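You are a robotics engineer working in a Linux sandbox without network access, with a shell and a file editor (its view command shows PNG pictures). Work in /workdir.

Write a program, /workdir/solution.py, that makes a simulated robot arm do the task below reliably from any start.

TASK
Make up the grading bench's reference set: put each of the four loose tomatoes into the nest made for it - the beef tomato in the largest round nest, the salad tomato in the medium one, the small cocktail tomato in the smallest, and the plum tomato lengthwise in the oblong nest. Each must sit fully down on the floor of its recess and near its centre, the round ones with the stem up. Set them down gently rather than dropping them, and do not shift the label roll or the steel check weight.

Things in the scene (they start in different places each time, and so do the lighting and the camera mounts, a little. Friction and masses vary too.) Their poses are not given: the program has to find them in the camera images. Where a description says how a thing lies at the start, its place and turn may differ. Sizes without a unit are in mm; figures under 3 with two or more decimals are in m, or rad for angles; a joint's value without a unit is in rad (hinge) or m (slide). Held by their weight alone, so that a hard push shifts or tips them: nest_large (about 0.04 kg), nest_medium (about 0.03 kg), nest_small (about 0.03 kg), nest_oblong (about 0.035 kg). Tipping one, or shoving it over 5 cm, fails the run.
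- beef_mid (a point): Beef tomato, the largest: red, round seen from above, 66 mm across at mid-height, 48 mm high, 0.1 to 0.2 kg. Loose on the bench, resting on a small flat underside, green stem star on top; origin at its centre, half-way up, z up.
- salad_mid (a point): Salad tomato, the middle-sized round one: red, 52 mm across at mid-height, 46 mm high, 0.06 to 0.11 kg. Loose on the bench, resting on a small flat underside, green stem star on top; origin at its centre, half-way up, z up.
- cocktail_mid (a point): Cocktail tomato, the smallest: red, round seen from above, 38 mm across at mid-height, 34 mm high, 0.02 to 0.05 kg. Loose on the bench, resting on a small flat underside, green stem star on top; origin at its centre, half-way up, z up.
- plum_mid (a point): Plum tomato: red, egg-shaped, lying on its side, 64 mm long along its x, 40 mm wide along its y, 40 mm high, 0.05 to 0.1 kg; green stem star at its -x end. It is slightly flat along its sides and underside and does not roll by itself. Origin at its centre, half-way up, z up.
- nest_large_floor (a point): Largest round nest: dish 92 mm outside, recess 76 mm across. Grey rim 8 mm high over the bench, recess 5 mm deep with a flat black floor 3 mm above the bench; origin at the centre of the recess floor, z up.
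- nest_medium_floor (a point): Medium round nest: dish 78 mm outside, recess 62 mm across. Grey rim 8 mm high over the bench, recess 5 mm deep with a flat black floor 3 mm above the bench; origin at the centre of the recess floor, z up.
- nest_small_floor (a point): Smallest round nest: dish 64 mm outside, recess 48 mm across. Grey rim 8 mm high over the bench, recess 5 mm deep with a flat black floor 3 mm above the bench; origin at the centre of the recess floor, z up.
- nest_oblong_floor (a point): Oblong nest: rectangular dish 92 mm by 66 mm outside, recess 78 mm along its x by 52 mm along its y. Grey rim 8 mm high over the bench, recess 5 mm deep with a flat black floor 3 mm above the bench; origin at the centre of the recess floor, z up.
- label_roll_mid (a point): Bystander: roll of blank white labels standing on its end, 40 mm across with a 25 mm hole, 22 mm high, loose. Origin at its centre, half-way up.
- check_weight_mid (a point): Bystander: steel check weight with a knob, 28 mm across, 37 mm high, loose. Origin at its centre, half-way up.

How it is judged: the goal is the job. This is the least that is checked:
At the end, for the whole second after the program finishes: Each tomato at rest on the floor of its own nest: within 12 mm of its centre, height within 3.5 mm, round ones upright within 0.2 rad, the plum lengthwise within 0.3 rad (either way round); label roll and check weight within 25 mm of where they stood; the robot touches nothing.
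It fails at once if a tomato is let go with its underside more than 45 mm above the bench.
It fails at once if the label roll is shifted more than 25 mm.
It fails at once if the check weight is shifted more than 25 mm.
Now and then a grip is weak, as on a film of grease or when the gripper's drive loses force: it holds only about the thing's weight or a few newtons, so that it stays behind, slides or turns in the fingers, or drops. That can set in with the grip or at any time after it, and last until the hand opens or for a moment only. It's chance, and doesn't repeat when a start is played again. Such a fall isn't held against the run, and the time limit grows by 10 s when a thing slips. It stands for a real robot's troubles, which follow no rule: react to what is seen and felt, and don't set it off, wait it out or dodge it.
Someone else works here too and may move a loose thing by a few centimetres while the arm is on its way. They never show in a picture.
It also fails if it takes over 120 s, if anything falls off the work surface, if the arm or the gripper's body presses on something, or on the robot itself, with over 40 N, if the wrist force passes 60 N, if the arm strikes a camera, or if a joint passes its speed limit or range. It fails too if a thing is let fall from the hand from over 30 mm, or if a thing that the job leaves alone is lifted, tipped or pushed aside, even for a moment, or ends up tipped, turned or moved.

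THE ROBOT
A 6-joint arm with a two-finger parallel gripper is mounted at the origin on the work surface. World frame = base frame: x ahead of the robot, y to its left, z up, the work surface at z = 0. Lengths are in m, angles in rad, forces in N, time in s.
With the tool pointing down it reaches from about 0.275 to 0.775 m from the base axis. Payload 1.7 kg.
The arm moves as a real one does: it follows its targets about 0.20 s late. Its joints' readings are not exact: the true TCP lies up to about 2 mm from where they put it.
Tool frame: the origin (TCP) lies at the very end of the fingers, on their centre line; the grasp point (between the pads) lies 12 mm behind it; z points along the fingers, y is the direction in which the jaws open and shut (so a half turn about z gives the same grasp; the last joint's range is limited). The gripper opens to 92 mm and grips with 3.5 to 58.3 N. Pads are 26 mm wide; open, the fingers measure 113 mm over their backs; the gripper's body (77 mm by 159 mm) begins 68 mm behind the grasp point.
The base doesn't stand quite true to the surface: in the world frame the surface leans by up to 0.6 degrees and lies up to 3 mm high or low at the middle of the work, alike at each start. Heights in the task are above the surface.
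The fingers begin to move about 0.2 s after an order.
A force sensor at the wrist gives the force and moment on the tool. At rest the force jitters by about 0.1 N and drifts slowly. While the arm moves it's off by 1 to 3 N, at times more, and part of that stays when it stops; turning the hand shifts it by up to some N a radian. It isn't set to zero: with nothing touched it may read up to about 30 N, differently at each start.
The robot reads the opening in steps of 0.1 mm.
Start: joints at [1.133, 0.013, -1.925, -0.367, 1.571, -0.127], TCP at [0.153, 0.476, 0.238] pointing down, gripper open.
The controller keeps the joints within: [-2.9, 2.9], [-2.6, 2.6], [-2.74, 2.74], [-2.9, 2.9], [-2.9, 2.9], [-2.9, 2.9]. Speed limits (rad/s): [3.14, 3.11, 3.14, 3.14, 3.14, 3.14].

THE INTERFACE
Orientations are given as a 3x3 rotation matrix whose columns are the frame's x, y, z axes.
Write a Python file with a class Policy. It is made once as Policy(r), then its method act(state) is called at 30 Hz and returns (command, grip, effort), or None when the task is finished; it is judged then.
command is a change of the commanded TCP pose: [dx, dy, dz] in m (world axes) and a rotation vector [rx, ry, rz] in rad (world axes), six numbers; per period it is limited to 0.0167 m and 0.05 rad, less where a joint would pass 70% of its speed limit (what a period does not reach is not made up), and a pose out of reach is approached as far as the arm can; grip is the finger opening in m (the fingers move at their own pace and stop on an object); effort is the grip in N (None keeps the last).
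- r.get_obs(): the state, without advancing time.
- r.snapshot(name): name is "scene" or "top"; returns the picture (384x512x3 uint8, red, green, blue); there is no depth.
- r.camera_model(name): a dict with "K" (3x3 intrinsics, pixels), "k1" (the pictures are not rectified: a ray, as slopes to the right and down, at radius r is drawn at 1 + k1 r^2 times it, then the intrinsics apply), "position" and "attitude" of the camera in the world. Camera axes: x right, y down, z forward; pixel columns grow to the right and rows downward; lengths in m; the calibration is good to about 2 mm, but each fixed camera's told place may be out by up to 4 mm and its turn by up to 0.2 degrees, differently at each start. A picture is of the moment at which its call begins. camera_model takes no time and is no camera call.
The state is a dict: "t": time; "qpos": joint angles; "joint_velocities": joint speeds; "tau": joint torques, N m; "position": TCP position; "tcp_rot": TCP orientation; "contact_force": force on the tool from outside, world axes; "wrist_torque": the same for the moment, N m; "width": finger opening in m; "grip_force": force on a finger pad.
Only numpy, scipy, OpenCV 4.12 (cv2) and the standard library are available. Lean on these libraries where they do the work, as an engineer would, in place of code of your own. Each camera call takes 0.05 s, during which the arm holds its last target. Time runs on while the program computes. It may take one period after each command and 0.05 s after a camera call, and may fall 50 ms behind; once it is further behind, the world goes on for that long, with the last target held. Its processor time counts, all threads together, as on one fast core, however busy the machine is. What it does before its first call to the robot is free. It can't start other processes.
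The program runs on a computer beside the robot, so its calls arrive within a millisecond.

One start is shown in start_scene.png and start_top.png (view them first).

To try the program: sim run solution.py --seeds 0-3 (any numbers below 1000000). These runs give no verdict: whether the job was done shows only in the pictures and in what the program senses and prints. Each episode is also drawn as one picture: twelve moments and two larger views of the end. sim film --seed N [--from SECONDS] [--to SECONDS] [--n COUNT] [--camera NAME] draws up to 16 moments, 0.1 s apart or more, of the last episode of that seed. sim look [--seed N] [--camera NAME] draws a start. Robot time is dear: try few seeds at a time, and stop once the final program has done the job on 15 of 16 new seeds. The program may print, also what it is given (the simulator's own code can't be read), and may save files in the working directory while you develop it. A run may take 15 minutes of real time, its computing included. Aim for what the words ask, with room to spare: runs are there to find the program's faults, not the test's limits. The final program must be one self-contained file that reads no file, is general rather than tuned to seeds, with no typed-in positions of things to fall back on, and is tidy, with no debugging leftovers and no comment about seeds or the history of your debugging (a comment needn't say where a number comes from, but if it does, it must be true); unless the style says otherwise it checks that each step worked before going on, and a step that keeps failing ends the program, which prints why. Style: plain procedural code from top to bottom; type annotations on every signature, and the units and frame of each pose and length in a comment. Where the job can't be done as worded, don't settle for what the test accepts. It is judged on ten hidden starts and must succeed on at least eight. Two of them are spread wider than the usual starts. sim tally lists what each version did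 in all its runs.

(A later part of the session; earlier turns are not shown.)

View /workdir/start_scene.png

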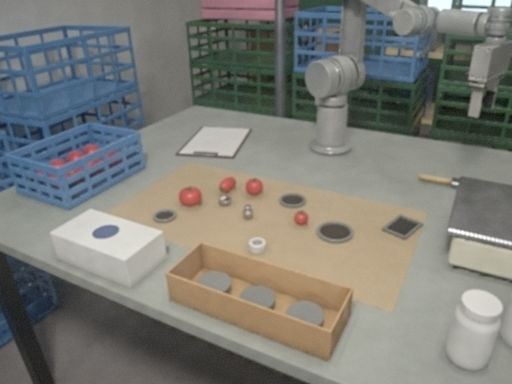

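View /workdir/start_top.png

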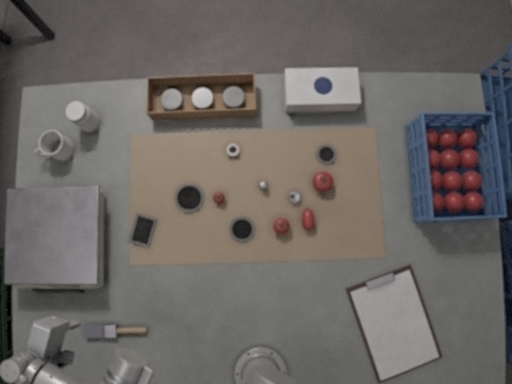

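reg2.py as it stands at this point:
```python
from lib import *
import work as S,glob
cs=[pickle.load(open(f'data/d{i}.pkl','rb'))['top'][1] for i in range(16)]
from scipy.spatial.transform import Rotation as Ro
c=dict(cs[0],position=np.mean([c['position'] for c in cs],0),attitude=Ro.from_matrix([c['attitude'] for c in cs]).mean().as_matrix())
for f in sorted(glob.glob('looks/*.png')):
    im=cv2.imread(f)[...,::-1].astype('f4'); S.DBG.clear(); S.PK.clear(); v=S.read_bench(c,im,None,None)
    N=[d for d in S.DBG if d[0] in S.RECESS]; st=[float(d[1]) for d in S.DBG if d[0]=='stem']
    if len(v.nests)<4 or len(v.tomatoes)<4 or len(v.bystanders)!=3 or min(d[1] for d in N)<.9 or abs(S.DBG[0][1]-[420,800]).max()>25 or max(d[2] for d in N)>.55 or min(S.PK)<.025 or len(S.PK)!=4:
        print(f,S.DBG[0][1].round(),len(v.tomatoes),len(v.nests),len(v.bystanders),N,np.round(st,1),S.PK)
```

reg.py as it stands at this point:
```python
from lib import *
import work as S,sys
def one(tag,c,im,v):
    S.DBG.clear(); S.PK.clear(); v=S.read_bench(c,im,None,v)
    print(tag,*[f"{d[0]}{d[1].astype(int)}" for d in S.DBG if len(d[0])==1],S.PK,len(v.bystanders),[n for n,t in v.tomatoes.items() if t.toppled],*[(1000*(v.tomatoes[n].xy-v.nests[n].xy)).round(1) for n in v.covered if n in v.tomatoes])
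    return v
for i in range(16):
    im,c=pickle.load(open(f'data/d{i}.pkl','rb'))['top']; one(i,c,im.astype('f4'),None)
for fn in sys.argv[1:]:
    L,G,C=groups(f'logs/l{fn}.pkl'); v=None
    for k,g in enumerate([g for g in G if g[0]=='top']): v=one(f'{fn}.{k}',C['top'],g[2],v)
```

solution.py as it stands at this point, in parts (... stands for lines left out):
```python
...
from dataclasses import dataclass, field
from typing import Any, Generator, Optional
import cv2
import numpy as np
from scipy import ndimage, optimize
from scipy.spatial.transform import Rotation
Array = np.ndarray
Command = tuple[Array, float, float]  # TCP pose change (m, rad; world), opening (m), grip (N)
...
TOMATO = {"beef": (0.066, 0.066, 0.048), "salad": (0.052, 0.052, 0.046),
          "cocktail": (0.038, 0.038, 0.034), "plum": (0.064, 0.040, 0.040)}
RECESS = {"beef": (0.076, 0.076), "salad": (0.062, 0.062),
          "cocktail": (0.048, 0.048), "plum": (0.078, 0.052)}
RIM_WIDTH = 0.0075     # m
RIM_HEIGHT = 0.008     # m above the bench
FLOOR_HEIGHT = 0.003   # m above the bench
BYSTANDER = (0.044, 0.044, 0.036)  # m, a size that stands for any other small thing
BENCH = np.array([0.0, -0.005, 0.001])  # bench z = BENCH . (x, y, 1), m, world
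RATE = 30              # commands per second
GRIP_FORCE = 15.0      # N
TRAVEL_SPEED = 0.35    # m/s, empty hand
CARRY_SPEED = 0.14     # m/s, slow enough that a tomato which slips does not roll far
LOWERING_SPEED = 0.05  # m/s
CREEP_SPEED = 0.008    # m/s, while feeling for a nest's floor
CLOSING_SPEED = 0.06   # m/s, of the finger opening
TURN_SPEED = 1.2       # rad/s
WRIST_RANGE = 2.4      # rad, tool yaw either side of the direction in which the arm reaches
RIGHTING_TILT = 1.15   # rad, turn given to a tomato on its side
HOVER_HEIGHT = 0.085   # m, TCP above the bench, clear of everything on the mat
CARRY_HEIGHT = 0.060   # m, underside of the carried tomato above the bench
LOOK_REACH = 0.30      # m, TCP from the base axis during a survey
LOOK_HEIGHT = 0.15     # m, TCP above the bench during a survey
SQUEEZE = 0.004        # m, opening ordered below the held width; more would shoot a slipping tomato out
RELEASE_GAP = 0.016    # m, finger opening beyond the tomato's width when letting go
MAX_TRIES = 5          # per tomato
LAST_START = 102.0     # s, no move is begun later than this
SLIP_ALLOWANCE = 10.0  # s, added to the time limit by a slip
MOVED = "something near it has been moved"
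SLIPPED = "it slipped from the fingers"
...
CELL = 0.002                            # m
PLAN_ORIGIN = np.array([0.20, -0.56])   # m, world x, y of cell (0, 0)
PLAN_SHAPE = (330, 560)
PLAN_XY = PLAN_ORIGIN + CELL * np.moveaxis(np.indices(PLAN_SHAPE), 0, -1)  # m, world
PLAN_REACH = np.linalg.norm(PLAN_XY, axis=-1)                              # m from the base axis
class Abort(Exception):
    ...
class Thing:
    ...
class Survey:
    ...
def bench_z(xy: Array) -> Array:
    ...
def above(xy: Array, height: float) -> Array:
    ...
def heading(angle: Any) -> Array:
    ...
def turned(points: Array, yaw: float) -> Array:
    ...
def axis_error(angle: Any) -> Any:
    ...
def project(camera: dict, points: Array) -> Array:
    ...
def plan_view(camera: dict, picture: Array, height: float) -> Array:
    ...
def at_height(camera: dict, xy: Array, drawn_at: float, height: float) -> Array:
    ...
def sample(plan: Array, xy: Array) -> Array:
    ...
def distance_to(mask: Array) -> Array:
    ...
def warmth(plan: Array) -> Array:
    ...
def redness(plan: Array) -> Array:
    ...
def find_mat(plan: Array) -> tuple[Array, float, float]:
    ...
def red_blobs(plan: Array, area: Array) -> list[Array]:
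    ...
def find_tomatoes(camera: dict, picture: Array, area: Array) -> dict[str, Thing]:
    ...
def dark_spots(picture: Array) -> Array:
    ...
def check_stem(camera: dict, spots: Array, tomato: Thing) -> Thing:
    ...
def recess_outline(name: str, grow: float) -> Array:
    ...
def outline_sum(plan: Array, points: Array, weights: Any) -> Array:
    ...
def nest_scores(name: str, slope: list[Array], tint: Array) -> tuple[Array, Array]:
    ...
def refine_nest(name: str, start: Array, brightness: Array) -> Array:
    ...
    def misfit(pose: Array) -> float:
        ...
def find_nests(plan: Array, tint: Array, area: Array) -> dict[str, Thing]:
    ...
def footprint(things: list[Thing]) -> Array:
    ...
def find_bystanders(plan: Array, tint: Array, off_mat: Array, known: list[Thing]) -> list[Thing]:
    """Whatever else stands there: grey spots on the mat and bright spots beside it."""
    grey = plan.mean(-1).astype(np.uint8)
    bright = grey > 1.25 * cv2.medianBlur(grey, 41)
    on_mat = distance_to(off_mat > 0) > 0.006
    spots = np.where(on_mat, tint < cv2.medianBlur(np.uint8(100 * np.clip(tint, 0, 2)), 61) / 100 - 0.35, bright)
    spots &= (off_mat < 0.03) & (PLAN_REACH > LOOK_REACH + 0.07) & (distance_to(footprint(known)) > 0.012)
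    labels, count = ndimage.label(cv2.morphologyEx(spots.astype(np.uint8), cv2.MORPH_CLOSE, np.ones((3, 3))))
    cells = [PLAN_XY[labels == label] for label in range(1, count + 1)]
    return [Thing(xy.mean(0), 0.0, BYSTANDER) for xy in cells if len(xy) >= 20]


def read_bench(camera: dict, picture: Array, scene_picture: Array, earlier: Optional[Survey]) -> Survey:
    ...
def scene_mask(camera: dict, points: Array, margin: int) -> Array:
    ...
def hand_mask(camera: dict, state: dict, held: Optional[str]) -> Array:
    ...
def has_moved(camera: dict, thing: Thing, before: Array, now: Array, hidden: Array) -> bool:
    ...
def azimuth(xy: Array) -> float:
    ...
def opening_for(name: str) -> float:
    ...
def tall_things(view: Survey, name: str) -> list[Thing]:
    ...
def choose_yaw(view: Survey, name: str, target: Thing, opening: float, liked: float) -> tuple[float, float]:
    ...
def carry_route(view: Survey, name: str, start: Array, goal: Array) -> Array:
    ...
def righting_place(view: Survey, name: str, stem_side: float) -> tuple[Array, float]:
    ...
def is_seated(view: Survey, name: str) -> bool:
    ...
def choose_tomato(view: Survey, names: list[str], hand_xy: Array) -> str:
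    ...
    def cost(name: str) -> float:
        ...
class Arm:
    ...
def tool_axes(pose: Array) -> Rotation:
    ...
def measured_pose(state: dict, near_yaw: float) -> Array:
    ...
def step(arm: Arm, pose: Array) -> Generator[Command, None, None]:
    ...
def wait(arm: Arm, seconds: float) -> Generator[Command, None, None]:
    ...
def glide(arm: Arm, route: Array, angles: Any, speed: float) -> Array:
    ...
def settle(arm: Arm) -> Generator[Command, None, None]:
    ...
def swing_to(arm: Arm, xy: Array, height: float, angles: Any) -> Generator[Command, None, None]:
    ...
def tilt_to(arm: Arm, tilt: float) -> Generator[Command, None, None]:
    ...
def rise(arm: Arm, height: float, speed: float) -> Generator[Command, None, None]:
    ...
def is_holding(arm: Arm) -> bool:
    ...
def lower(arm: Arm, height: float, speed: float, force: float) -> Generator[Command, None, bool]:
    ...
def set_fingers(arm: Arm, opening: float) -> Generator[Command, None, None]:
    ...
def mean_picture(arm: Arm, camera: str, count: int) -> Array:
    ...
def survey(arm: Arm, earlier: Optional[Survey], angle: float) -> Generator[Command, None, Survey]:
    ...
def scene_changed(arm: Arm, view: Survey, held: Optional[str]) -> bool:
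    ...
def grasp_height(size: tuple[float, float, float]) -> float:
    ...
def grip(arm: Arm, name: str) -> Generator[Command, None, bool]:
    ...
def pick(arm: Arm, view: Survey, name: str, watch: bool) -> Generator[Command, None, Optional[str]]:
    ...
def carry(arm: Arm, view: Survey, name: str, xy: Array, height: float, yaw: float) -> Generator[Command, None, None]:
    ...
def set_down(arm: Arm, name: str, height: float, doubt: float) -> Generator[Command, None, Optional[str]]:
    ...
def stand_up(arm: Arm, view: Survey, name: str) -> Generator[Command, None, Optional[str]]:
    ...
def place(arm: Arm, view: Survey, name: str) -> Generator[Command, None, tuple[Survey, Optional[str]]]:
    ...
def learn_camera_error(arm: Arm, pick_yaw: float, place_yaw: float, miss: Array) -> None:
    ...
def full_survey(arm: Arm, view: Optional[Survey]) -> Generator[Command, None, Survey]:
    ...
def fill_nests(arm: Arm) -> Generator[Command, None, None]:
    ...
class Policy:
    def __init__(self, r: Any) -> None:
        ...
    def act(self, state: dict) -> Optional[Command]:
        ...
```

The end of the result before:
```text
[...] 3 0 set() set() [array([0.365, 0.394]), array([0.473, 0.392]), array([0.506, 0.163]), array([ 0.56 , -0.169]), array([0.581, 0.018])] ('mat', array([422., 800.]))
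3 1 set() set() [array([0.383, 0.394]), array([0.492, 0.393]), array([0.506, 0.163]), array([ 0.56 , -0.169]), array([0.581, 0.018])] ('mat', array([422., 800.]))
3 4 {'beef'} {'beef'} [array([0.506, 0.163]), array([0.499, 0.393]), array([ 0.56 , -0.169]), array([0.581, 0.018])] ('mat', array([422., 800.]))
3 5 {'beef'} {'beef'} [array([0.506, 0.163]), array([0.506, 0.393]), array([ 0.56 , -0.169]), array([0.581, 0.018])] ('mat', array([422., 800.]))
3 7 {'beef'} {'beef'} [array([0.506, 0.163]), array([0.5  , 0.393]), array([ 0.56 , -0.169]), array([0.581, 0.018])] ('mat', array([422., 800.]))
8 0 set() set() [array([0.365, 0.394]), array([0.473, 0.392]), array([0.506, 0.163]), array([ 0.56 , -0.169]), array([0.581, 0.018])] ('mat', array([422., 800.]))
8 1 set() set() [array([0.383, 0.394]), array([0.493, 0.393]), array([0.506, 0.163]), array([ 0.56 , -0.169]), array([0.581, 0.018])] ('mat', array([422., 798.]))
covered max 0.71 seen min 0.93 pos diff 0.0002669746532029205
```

```bash
cd /workdir; python3 - <<'E'
s=open('work.py').read()
i=s.index('    bright = grey > 1.25'); j=s.index('    labels, count = ndimage.label(cv2.morphologyEx(spots')
s=s[:i]+'''    bright = (grey > 1.25 * cv2.medianBlur(grey, 41)) & (off_mat > 0.004) & (off_mat < 0.03)
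    local_tint = cv2.medianBlur(np.uint8(100 * np.clip(tint, 0, 2)), 61) / 100
    cold = (tint < local_tint - 0.35) & (distance_to(off_mat > 0) > 0.012)
    spots = (bright | cold) & (PLAN_REACH > LOOK_REACH + 0.07) & (distance_to(footprint(known)) > 0.012)
'''+s[j:]
open('work.py','w').write(s)
E
python3 reg2.py | cut -c1-40; python3 reg.py 3 8 14 | grep -v '\] 3 \['; grep -v '# DBG' work.py > solution.py; grep -n 'DBG\|PK' solution.py; sed -n 292,450p solution.py; python3 -m pyflakes solution.py 2>&1 | head -3; awk 'length>120' solution.py
```

```text
looks/115.png [432. 816.] 4 4 3 [('beef'
looks/219.png [424. 807.] 4 4 3 [('cockt
looks/274.png [452. 810.] 4 4 5 [('cockt

def footprint(things: list[Thing]) -> Array:
    """Plan mask of the bench that the things cover, each taken as a rounded bar."""
    mask = np.zeros(PLAN_SHAPE, np.uint8)
    for thing in things:
        length, width, _ = thing.size
        ends = thing.xy + np.outer([-0.5, 0.5], (length - width) * heading(thing.yaw))
        first, last = np.round((ends - PLAN_ORIGIN) / CELL)[:, ::-1].astype(int).tolist()
        cv2.line(mask, first, last, 1, round(width / CELL))
    return mask > 0


def find_bystanders(plan: Array, tint: Array, off_mat: Array, known: list[Thing]) -> list[Thing]:
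    """Whatever else stands there: grey spots on the mat and bright spots beside it."""
    grey = plan.mean(-1).astype(np.uint8)
    bright = (grey > 1.25 * cv2.medianBlur(grey, 41)) & (off_mat > 0.004) & (off_mat < 0.03)
    local_tint = cv2.medianBlur(np.uint8(100 * np.clip(tint, 0, 2)), 61) / 100
    cold = (tint < local_tint - 0.35) & (distance_to(off_mat > 0) > 0.012)
    spots = (bright | cold) & (PLAN_REACH > LOOK_REACH + 0.07) & (distance_to(footprint(known)) > 0.012)
    labels, count = ndimage.label(cv2.morphologyEx(spots.astype(np.uint8), cv2.MORPH_CLOSE, np.ones((3, 3))))
    cells = [PLAN_XY[labels == label] for label in range(1, count + 1)]
    return [Thing(xy.mean(0), 0.0, BYSTANDER) for xy in cells if len(xy) >= 20]


def read_bench(camera: dict, picture: Array, scene_picture: Array, earlier: Optional[Survey]) -> Survey:
    """Everything on and next to the mat; a nest out of sight is kept from the earlier survey."""
    plan = plan_view(camera, picture, 0.006)
    mat, bench_level, mat_level = find_mat(plan)
    off_mat = distance_to(mat)
    area = (off_mat < 0.07) & (PLAN_REACH > 0.30) & (PLAN_REACH < 0.80)
    tint = (warmth(plan) - bench_level) / (mat_level - bench_level)
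    spots = dark_spots(picture)
    tomatoes = {name: tomato if name == "plum" else check_stem(camera, spots, tomato)
                for name, tomato in find_tomatoes(camera, picture, area).items()}
    known = earlier.nests if earlier else {}
    seen = find_nests(plan, tint, area & ~footprint(list(tomatoes.values())))
    seen = {name: nest for name, nest in seen.items()
            if name not in known or np.linalg.norm(nest.xy - known[name].xy) < 0.10}
    nests = known | seen
    bystanders = find_bystanders(plan_view(camera, picture, 0.015), tint, off_mat,
                                 [*tomatoes.values(), *nests.values()])
    return Survey(tomatoes, nests, set(nests) - set(seen), bystanders, off_mat, scene_picture)


def scene_mask(camera: dict, points: Array, margin: int) -> Array:
    """Picture mask of the convex body spanned by world points (m), grown by a margin (pixels)."""
    hull = cv2.convexHull(np.round(project(camera, points.reshape(-1, 3))).astype(np.int32))
    mask = cv2.fillConvexPoly(np.zeros((384, 512), np.uint8), hull, 1)
    return cv2.dilate(mask, np.ones((2 * margin + 1, 2 * margin + 1))) > 0


def hand_mask(camera: dict, state: dict, held: Optional[str]) -> Array:
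    """Picture mask of the fingers, the gripper's body and the tomato held, if any."""
    gap = state["width"] / 2
    boxes = [((-0.014, 0.014), (side * gap, side * (gap + 0.014)), (0.0, -0.08)) for side in (-1, 1)]
    boxes.append(((-0.04, 0.04), (-0.08, 0.08), (-0.08, -0.35)))  # x, y, z ranges, m, tool frame
    if held is not None:
        length, width, height = np.array(TOMATO[held]) / 2
        boxes.append(((-length, length), (-width, width), (height - 0.008, -height - 0.012)))
    corners = [np.stack(np.meshgrid(*box), axis=-1) @ state["tcp_rot"].T + state["position"] for box in boxes]
    return np.any([scene_mask(camera, points, 3) for points in corners], axis=0)


def has_moved(camera: dict, thing: Thing, before: Array, now: Array, hidden: Array) -> bool:
    """Whether the thing's patch in the earlier scene picture no longer matches where it was."""
    reach = 12  # pixels searched each way
    outline = thing.xy + turned(heading(np.linspace(0, 2 * np.pi, 16)) * thing.size[:2] / 2, thing.yaw)
    whole = scene_mask(camera, np.array([above(outline, 0.0), above(outline, thing.size[2])]), 2)
    seen = (whole & ~hidden)[reach:-reach, reach:-reach]
    if seen.sum() <= 0.4 * whole.sum():
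        return False
    left, top, width, height = cv2.boundingRect(seen.astype(np.uint8))
    patch = np.s_[top:top + height, left:left + width]
    match = cv2.matchTemplate(now[top:top + height + 2 * reach, left:left + width + 2 * reach],
                              before[reach:-reach, reach:-reach][patch], cv2.TM_CCOEFF_NORMED,
                              mask=seen[patch].astype(np.uint8))
    _, best, _, place = cv2.minMaxLoc(np.nan_to_num(match))
    shift = np.linalg.norm(np.array(place) - reach)  # pixels
    return bool(match[reach, reach] < 0.5 or (shift > 1.5 and best > match[reach, reach] + 0.03))


# ---------------------------------------------------------------- planning

def azimuth(xy: Array) -> float:
    """Direction (rad) of a world point (m) from the base axis."""
    return float(np.arctan2(xy[1], xy[0]))


def opening_for(name: str) -> float:
    """Finger opening (m) with which to go down around a tomato."""
    return min(TOMATO[name][1] + 0.026, 0.092)


def tall_things(view: Survey, name: str) -> list[Thing]:
    """What the fingers must not touch while handling the named tomato."""
    return view.bystanders + [thing for key, thing in view.tomatoes.items() if key != name]


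def choose_yaw(view: Survey, name: str, target: Thing, opening: float, liked: float) -> tuple[float, float]:
    """Tool yaw (rad, world) with the most room around the target, and the fingers' room (m).

    The opening is in m. The gripper's body is kept over the mat, away from the tall clutter.
    Among equals, the yaw nearest the liked one (rad, world) wins.
    """
    if name == "plum" or target.toppled:
        yaws = target.yaw + np.pi * np.arange(-3, 4)
    else:
        yaws = liked + np.linspace(-np.pi, np.pi, 49)
    to_tall = distance_to(footprint(tall_things(view, name)))
    to_rim = distance_to(footprint([nest for nest in view.nests.values()
                                    if np.linalg.norm(nest.xy - target.xy) > 0.02]))
    back = opening / 2 + 0.012
    fingers = np.array([(x, side * y) for x in (-0.013, 0.0, 0.013) for side in (-1, 1)
                        for y in (TOMATO[name][1] / 2, opening / 2, back)])  # m, tool frame
    body = np.array([(x, y) for x in (-0.039, 0.039) for y in (-0.08, 0.08)])  # m, tool frame
    options = []
    for yaw in yaws[np.abs(yaws - azimuth(target.xy)) < WRIST_RANGE]:
        tips = target.xy + turned(fingers, yaw)
        room = float(sample(to_tall, tips).min())
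        overhang = max(sample(view.off_mat, target.xy + turned(body, yaw)).max() - 0.03, 0.0)
        merit = (min(room, 0.035) + 0.3 * min(sample(to_rim, tips).min(), 0.01)
                 - 0.5 * overhang - 0.004 * abs(yaw - liked))
        options.append((merit, yaw, room))
    return max(options)[1:]


def carry_route(view: Survey, name: str, start: Array, goal: Array) -> Array:
    """A smooth route of world xy (m) that passes over as little as it can, in case of a fall."""
    radius = TOMATO[name][0] / 2
    rims = [nest for key, nest in view.nests.items() if key != name]
    risk = (4 * np.clip(1.5 - (distance_to(footprint(tall_things(view, name))) - radius) / 0.02, 0, 2)
            + 2 * (distance_to(footprint(rims)) < 0.6 * radius) + 10 * (view.off_mat > 0)
            + 100 * ((PLAN_REACH < 0.33) | (PLAN_REACH > 0.76)))
    share = np.linspace(0, 1, 60)[:, None]
    sideways = heading(azimuth(goal - start) + np.pi / 2) * min(1.0, np.linalg.norm(goal - start) / 0.25)
    bends = np.linspace(-0.3, 0.3, 13)  # m, sideways offsets of the two Bezier control points
    routes = np.array([start + share * (goal - start)
                       + 3 * share * (1 - share) * ((1 - share) * first + share * second) * sideways
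                       for first in bends for second in bends])
    steps = np.linalg.norm(np.diff(routes, axis=1), axis=-1)
    return routes[np.argmin((steps * (1 + sample(risk, routes[:, 1:]))).sum(1))]


def righting_place(view: Survey, name: str, stem_side: float) -> tuple[Array, float]:
    """A clear spot (m, world xy) and tool yaw (rad, world) at which to release a toppled tomato.

    The stem lies along tool x times stem_side (+1 or -1); the hand leans over the other side.
    """
    tall = tall_things(view, name)
    to_tall = distance_to(footprint(tall))
    to_any = distance_to(footprint(tall + list(view.nests.values())) | (view.off_mat > 0))
    roll = np.array([(0.0, 0.0), (-0.03 * stem_side, 0.0)])  # m, from the spot, in the tool's yaw frame
    body = np.array([(-x * stem_side, y) for x in (0.06, 0.09, 0.12, 0.15) for y in np.linspace(-0.08, 0.08, 7)])
    wrist = np.array([-0.26 * stem_side, 0.0])
    options = []
    for reach in np.arange(0.42, 0.63, 0.025):
        for angle in np.arange(-0.6, 0.61, 0.06):
            for yaw in (angle - np.pi / 2, angle + np.pi / 2):
                xy = reach * heading(angle)
```

```bash
cd /workdir; python3 - <<'E'
s=open('work.py').read()
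def rep(a,b):
    global s
    assert s.count(a)==1,(s.count(a),a); s=s.replace(a,b)
rep('def tall_things(view: Survey, name: str)','def tall_things(view: Survey, name: Optional[str])')
rep('''    roll = np.array([(0.0, 0.0), (-0.03 * stem_side, 0.0)])  # m, from the spot, in the tool's yaw frame
''','''    # Where the tomato rolls and where the low parts of the arm lie: m from the spot, x along the tool's yaw.
    roll = np.array([(0.0, 0.0), (-0.03 * stem_side, 0.0)])
''')
open('work.py','w').write(s)
E
grep -v '# DBG' work.py > solution.py; sim run solution.py --seeds 115 | grep -v drawn; sim run solution.py --seeds 300-304 | grep -v drawn
```

```text
seed 115: ran (68.17 s, 3.47 s of it while the program computed)
  peaks (forces smoothed over 0.04 s; joint_speed as a share of its limit): {'wrist_N': 4.39, 'joint_speed': 0.56}
  printed:
    15.9 s, salad tomato: set down 3.3 mm off centre
    30.9 s, beef tomato: set down 1.6 mm off centre
    50.8 s, cocktail tomato: set down 0.2 mm off centre
    65.9 s, plum tomato: set down 1.7 mm off centre
    65.9 s: all four tomatoes are in their nests
1 run
seed 300: ran (67.63 s, 4.09 s of it while the program computed)
  peaks (forces smoothed over 0.04 s; joint_speed as a share of its limit): {'wrist_N': 4.87, 'joint_speed': 0.57}; upsets: ['beef was moved 15 mm at 2.0 s']
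  printed:
    2.9 s, beef tomato: something near it has been moved
    22.0 s, beef tomato: set down 1.1 mm off centre
    35.7 s, cocktail tomato: set down 1.5 mm off centre
    50.4 s, plum tomato: set down 1.4 mm off centre
    65.2 s, salad tomato: set down 2.5 mm off centre
    65.2 s: all four tomatoes are in their nests
seed 301: ran (70.02 s, 4.18 s of it while the program computed)
  peaks (forces smoothed over 0.04 s; joint_speed as a share of its limit): {'wrist_N': 4.45, 'joint_speed': 0.57}; upsets: ['beef was moved 23 mm at 2.4 s']
  printed:
    3.3 s, beef tomato: something near it has been moved
    21.3 s, salad tomato: set down 4.7 mm off centre
    37.5 s, beef tomato: set down 3.7 mm off centre
    51.8 s, cocktail tomato: set down 0.7 mm off centre
    67.7 s, plum tomato: set down 1.5 mm off centre
    67.7 s: all four tomatoes are in their nests
seed 302: ran (84.57 s, 5.43 s of it while the program computed)
  peaks (forces smoothed over 0.04 s; joint_speed as a share of its limit): {'wrist_N': 3.73, 'joint_speed': 0.57}; upsets: ['beef was moved 35 mm at 2.1 s']
  printed:
    3.0 s, beef tomato: something near it has been moved
    20.1 s, beef tomato: set down 2.2 mm off centre
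    35.5 s, cocktail tomato: set down 1.8 mm off centre
    51.2 s, plum tomato: set down 1.5 mm off centre
    61.5 s, salad tomato's nest: something near it has been moved
    69.0 s, salad tomato's nest: something near it has been moved
    76.4 s, salad tomato's nest: something near it has been moved
    82.4 s, salad tomato: set down 0.7 mm off centre
    82.4 s: all four tomatoes are in their nests
seed 303: ran (61.37 s, 3.37 s of it while the program computed)
  peaks (forces smoothed over 0.04 s; joint_speed as a share of its limit): {'wrist_N': 4.38, 'joint_speed': 0.55}
  printed:
    15.3 s, beef tomato: set down 4.2 mm off centre
    30.0 s, plum tomato: set down 3.0 mm off centre
    44.5 s, salad tomato: set down 0.5 mm off centre
    59.1 s, cocktail tomato: set down 0.9 mm off centre
    59.1 s: all four tomatoes are in their nests
seed 304: ran (85.2 s, 4.7 s of it while the program computed)
  peaks (forces smoothed over 0.04 s; joint_speed as a share of its limit): {'wrist_N': 4.69, 'joint_speed': 0.56}
  printed:
    14.9 s, salad tomato: set down 6.3 mm off centre
    28.4 s, cocktail tomato: set down 0.9 mm off centre
    44.6 s, beef tomato: set down 1.6 mm off centre
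    62.8 s, plum tomato: set down 2.2 mm off centre
    83.0 s, salad tomato: set down 1.4 mm off centre
    83.0 s: all four tomatoes are in their nests
5 run
```

```bash
cd /workdir; sim run solution.py --seeds 305-310 | grep -v drawn
```

```text
seed 305: ran (66.83 s, 3.29 s of it while the program computed)
  peaks (forces smoothed over 0.04 s; joint_speed as a share of its limit): {'wrist_N': 5.26, 'joint_speed': 0.57}; upsets: ['beef was moved 32 mm at 16.4 s']
  printed:
    14.4 s, salad tomato: set down 1.8 mm off centre
    29.8 s, cocktail tomato: set down 1.4 mm off centre
    48.3 s, beef tomato: set down 1.6 mm off centre
    64.6 s, plum tomato: set down 4.2 mm off centre
    64.6 s: all four tomatoes are in their nests
seed 306: ran (65.65 s, 3.22 s of it while the program computed)
  peaks (forces smoothed over 0.04 s; joint_speed as a share of its limit): {'wrist_N': 5.98, 'joint_speed': 0.57}; upsets: ['beef was moved 31 mm at 17.3 s']
  printed:
    15.5 s, salad tomato: set down 3.7 mm off centre
    29.1 s, cocktail tomato: set down 3.2 mm off centre
    46.0 s, beef tomato: set down 1.5 mm off centre
    63.5 s, plum tomato: set down 1.3 mm off centre
    63.5 s: all four tomatoes are in their nests
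seed 307: ran (68.33 s, 3.47 s of it while the program computed)
  peaks (forces smoothed over 0.04 s; joint_speed as a share of its limit): {'wrist_N': 3.94, 'joint_speed': 0.57}
  printed:
    17.5 s, salad tomato: set down 2.3 mm off centre
    31.8 s, cocktail tomato: set down 1.3 mm off centre
    50.4 s, plum tomato: set down 2.7 mm off centre
    66.1 s, beef tomato: set down 1.0 mm off centre
    66.1 s: all four tomatoes are in their nests
seed 308: ran (67.96 s, 3.52 s of it while the program computed)
  peaks (forces smoothed over 0.04 s; joint_speed as a share of its limit): {'wrist_N': 3.94, 'joint_speed': 0.57}; upsets: ['beef was moved 21 mm at 8.2 s']
  printed:
    16.0 s, salad tomato: set down 2.0 mm off centre
    31.9 s, cocktail tomato: set down 0.4 mm off centre
    46.8 s, beef tomato: set down 1.1 mm off centre
    65.7 s, plum tomato: set down 1.6 mm off centre
    65.7 s: all four tomatoes are in their nests
seed 309: ran (62.56 s, 3.32 s of it while the program computed)
  peaks (forces smoothed over 0.04 s; joint_speed as a share of its limit): {'wrist_N': 4.31, 'joint_speed': 0.55}
  printed:
    14.4 s, cocktail tomato: set down 2.9 mm off centre
    30.0 s, plum tomato: set down 1.9 mm off centre
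    45.6 s, beef tomato: set down 0.7 mm off centre
    60.4 s, salad tomato: set down 0.9 mm off centre
    60.4 s: all four tomatoes are in their nests
seed 310: ran (70.15 s, 2.82 s of it while the program computed)
  peaks (forces smoothed over 0.04 s; joint_speed as a share of its limit): {'wrist_N': 5.46, 'joint_speed': 0.57}
  printed:
    15.9 s, cocktail tomato: set down 0.7 mm off centre
    33.5 s, plum tomato: set down 6.7 mm off centre
    50.7 s, beef tomato: set down 0.8 mm off centre
    68.1 s, salad tomato: set down 1.8 mm off centre
    68.1 s: all four tomatoes are in their nests
6 run
```

```bash
cd /workdir; sim run solution.py --seeds 311-315 | grep -v drawn; sim tally; python3 - <<'E'
import cv2,glob,numpy as np
o=[]
for s in range(300,316):
    im=cv2.imread(sorted(glob.glob(f'/workdir/pics/film_*_{s}.png'))[-1])
    a0=cv2.resize(im[75:180,65:245],(456,266),interpolation=cv2.INTER_CUBIC)
    a=cv2.resize(im[800:990,140:460],None,fx=1.4,fy=1.4,interpolation=cv2.INTER_CUBIC); b=cv2.resize(im[840:1030,720:1090],None,fx=1.4,fy=1.4,interpolation=cv2.INTER_CUBIC)
    t=np.hstack([a0,b,a]); cv2.putText(t,str(s),(5,20),0,.7,(0,255,255),2); o.append(t)
for k in(0,1): cv2.imwrite(f'/workdir/end{k}.png',np.vstack(o[8*k:8*k+8]))
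E
```

View /workdir/end0.png

View /workdir/end1.png

```text
seed 311: ran (72.44 s, 4.04 s of it while the program computed)
  peaks (forces smoothed over 0.04 s; joint_speed as a share of its limit): {'wrist_N': 2.97, 'joint_speed': 0.54}
  printed:
    15.4 s, cocktail tomato: set down 1.2 mm off centre
    31.8 s, plum tomato: set down 3.6 mm off centre
    38.4 s, beef tomato: it slipped from the fingers
    55.8 s, beef tomato: set down 1.6 mm off centre
    70.2 s, salad tomato: set down 1.4 mm off centre
    70.2 s: all four tomatoes are in their nests
seed 312: ran (70.08 s, 4.24 s of it while the program computed)
  peaks (forces smoothed over 0.04 s; joint_speed as a share of its limit): {'wrist_N': 4.43, 'joint_speed': 0.57}; upsets: ['beef was moved 31 mm at 2.1 s']
  printed:
    3.0 s, beef tomato: something near it has been moved
    20.4 s, beef tomato: set down 2.1 mm off centre
    35.9 s, salad tomato: set down 1.6 mm off centre
    50.7 s, cocktail tomato: set down 0.6 mm off centre
    67.8 s, plum tomato: set down 1.7 mm off centre
    67.8 s: all four tomatoes are in their nests
seed 313: ran (67.91 s, 3.44 s of it while the program computed)
  peaks (forces smoothed over 0.04 s; joint_speed as a share of its limit): {'wrist_N': 4.8, 'joint_speed': 0.57}; upsets: ['beef was moved 16 mm at 10.8 s']
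  printed:
    18.6 s, cocktail tomato: set down 4.1 mm off centre
    32.9 s, beef tomato: set down 1.9 mm off centre
    47.4 s, salad tomato: set down 1.1 mm off centre
    65.7 s, plum tomato: set down 1.5 mm off centre
    65.7 s: all four tomatoes are in their nests
seed 314: ran (66.09 s, 4.22 s of it while the program computed)
  peaks (forces smoothed over 0.04 s; joint_speed as a share of its limit): {'wrist_N': 6.02, 'joint_speed': 0.57}; upsets: ['beef was moved 18 mm at 15.8 s']
  printed:
    13.9 s, salad tomato: set down 2.6 mm off centre
    16.7 s, beef tomato: something near it has been moved
    33.6 s, beef tomato: set down 1.0 mm off centre
    49.2 s, cocktail tomato: set down 0.6 mm off centre
    63.8 s, plum tomato: set down 1.6 mm off centre
    63.8 s: all four tomatoes are in their nests
seed 315: ran (67.79 s, 3.19 s of it while the program computed)
  peaks (forces smoothed over 0.04 s; joint_speed as a share of its limit): {'wrist_N': 3.66, 'joint_speed': 0.56}
  printed:
    15.8 s, salad tomato: set down 2.8 mm off centre
    32.2 s, plum tomato: set down 4.5 mm off centre
    50.7 s, cocktail tomato: set down 1.3 mm off centre
    65.6 s, beef tomato: set down 1.4 mm off centre
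    65.6 s: all four tomatoes are in their nests
5 run
versions 1-1: 16 runs
version 2, exp1.py: 1 runs, on seeds 0; peak wrist force 60 N, highest fall 0 mm, largest shift of a thing to be left alone 0 mm
version 3, dev.py: 2 runs, on seeds 0-1; peak wrist force 0 N, highest fall 0 mm, largest shift of a thing to be left alone 0 mm
version 4, dev.py: 1 runs, on seeds 0; peak wrist force 9 N, highest fall 0 mm, largest shift of a thing to be left alone 0 mm
version 5, dev.py: 3 runs, on seeds 0-2; peak wrist force 62 N, highest fall 0 mm, largest shift of a thing to be left alone 0 mm
version 6, dev.py: 4 runs, on seeds 0-3; peak wrist force 25 N, highest fall 0 mm, largest shift of a thing to be left alone 0 mm
version 7, dev2.py: 1 runs, on seeds 0; peak wrist force 4 N, highest fall 1 mm, largest shift of a thing to be left alone 0 mm
version 8, dev2.py: 1 runs, on seeds 15; peak wrist force 4 N, highest fall 0 mm, largest shift of a thing to be left alone 0 mm
version 9, dev2.py: 1 runs, on seeds 0; peak wrist force 5 N, highest fall 1 mm, largest shift of a thing to be left alone 0 mm
version 10, dev2.py: 1 runs, on seeds 3; peak wrist force 4 N, highest fall 24 mm, largest shift of a thing to be left alone 0 mm
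version 11, dev2.py: 1 runs, on seeds 15; peak wrist force 6 N, highest fall 0 mm, largest shift of a thing to be left alone 0 mm
version 12, solution.py: 16 runs, on seeds 100-115; peak wrist force 7 N, highest fall 9 mm, largest shift of a thing to be left alone 0 mm
version 13, solution.py as it stands: 17 runs, on seeds 115,300-315; peak wrist force 6 N, highest fall 2 mm, largest shift of a thing to be left alone 0 mm
```

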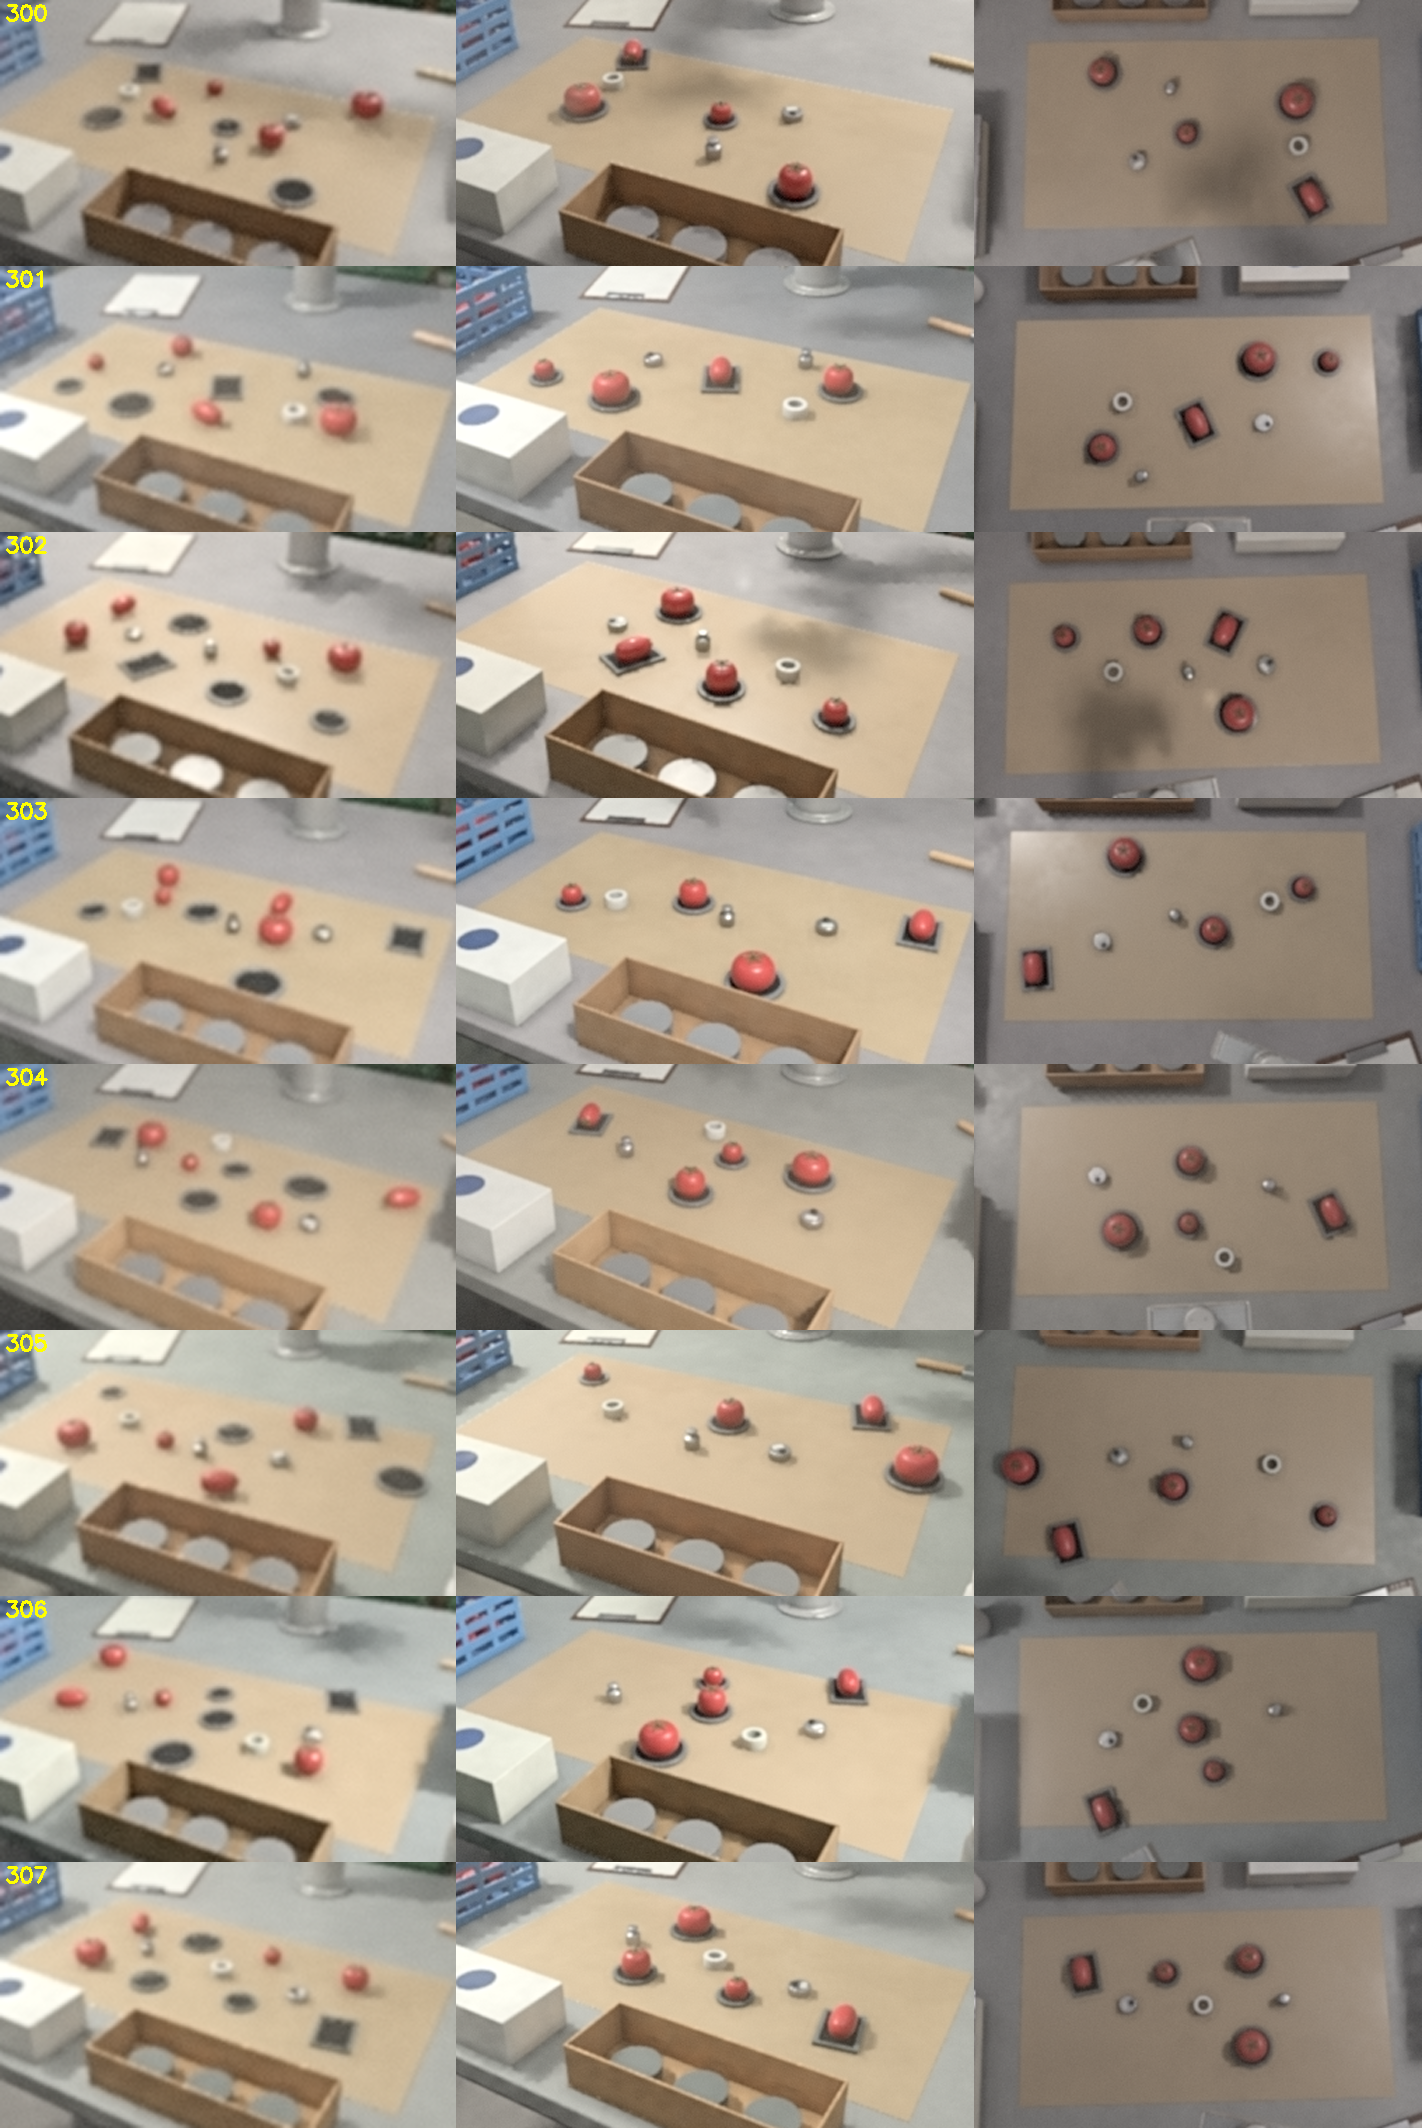

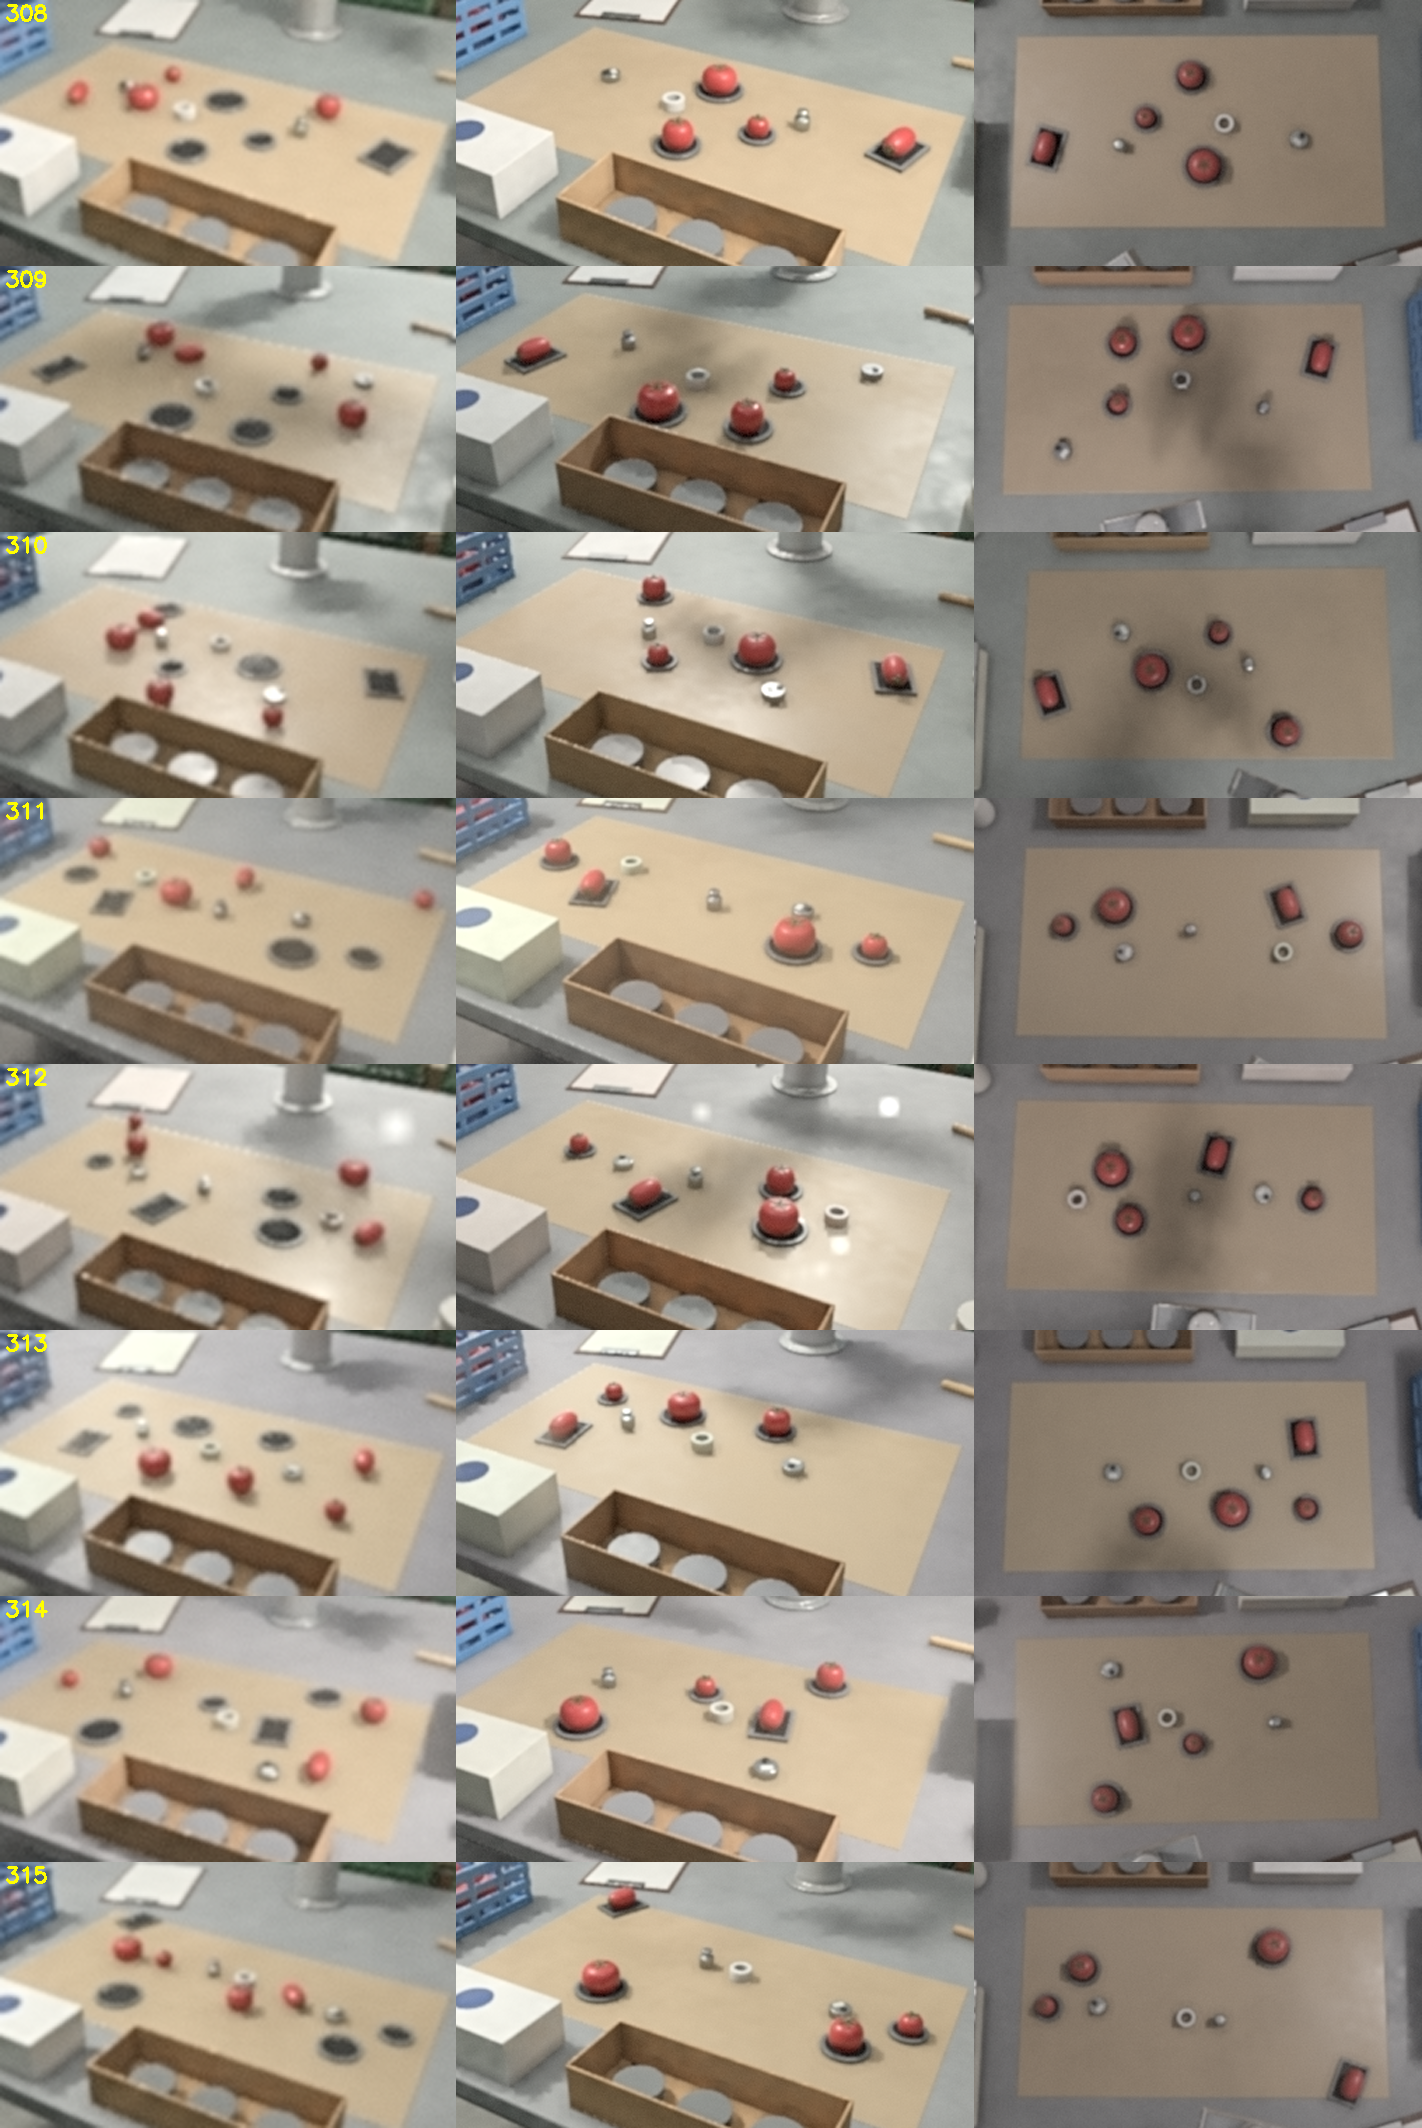

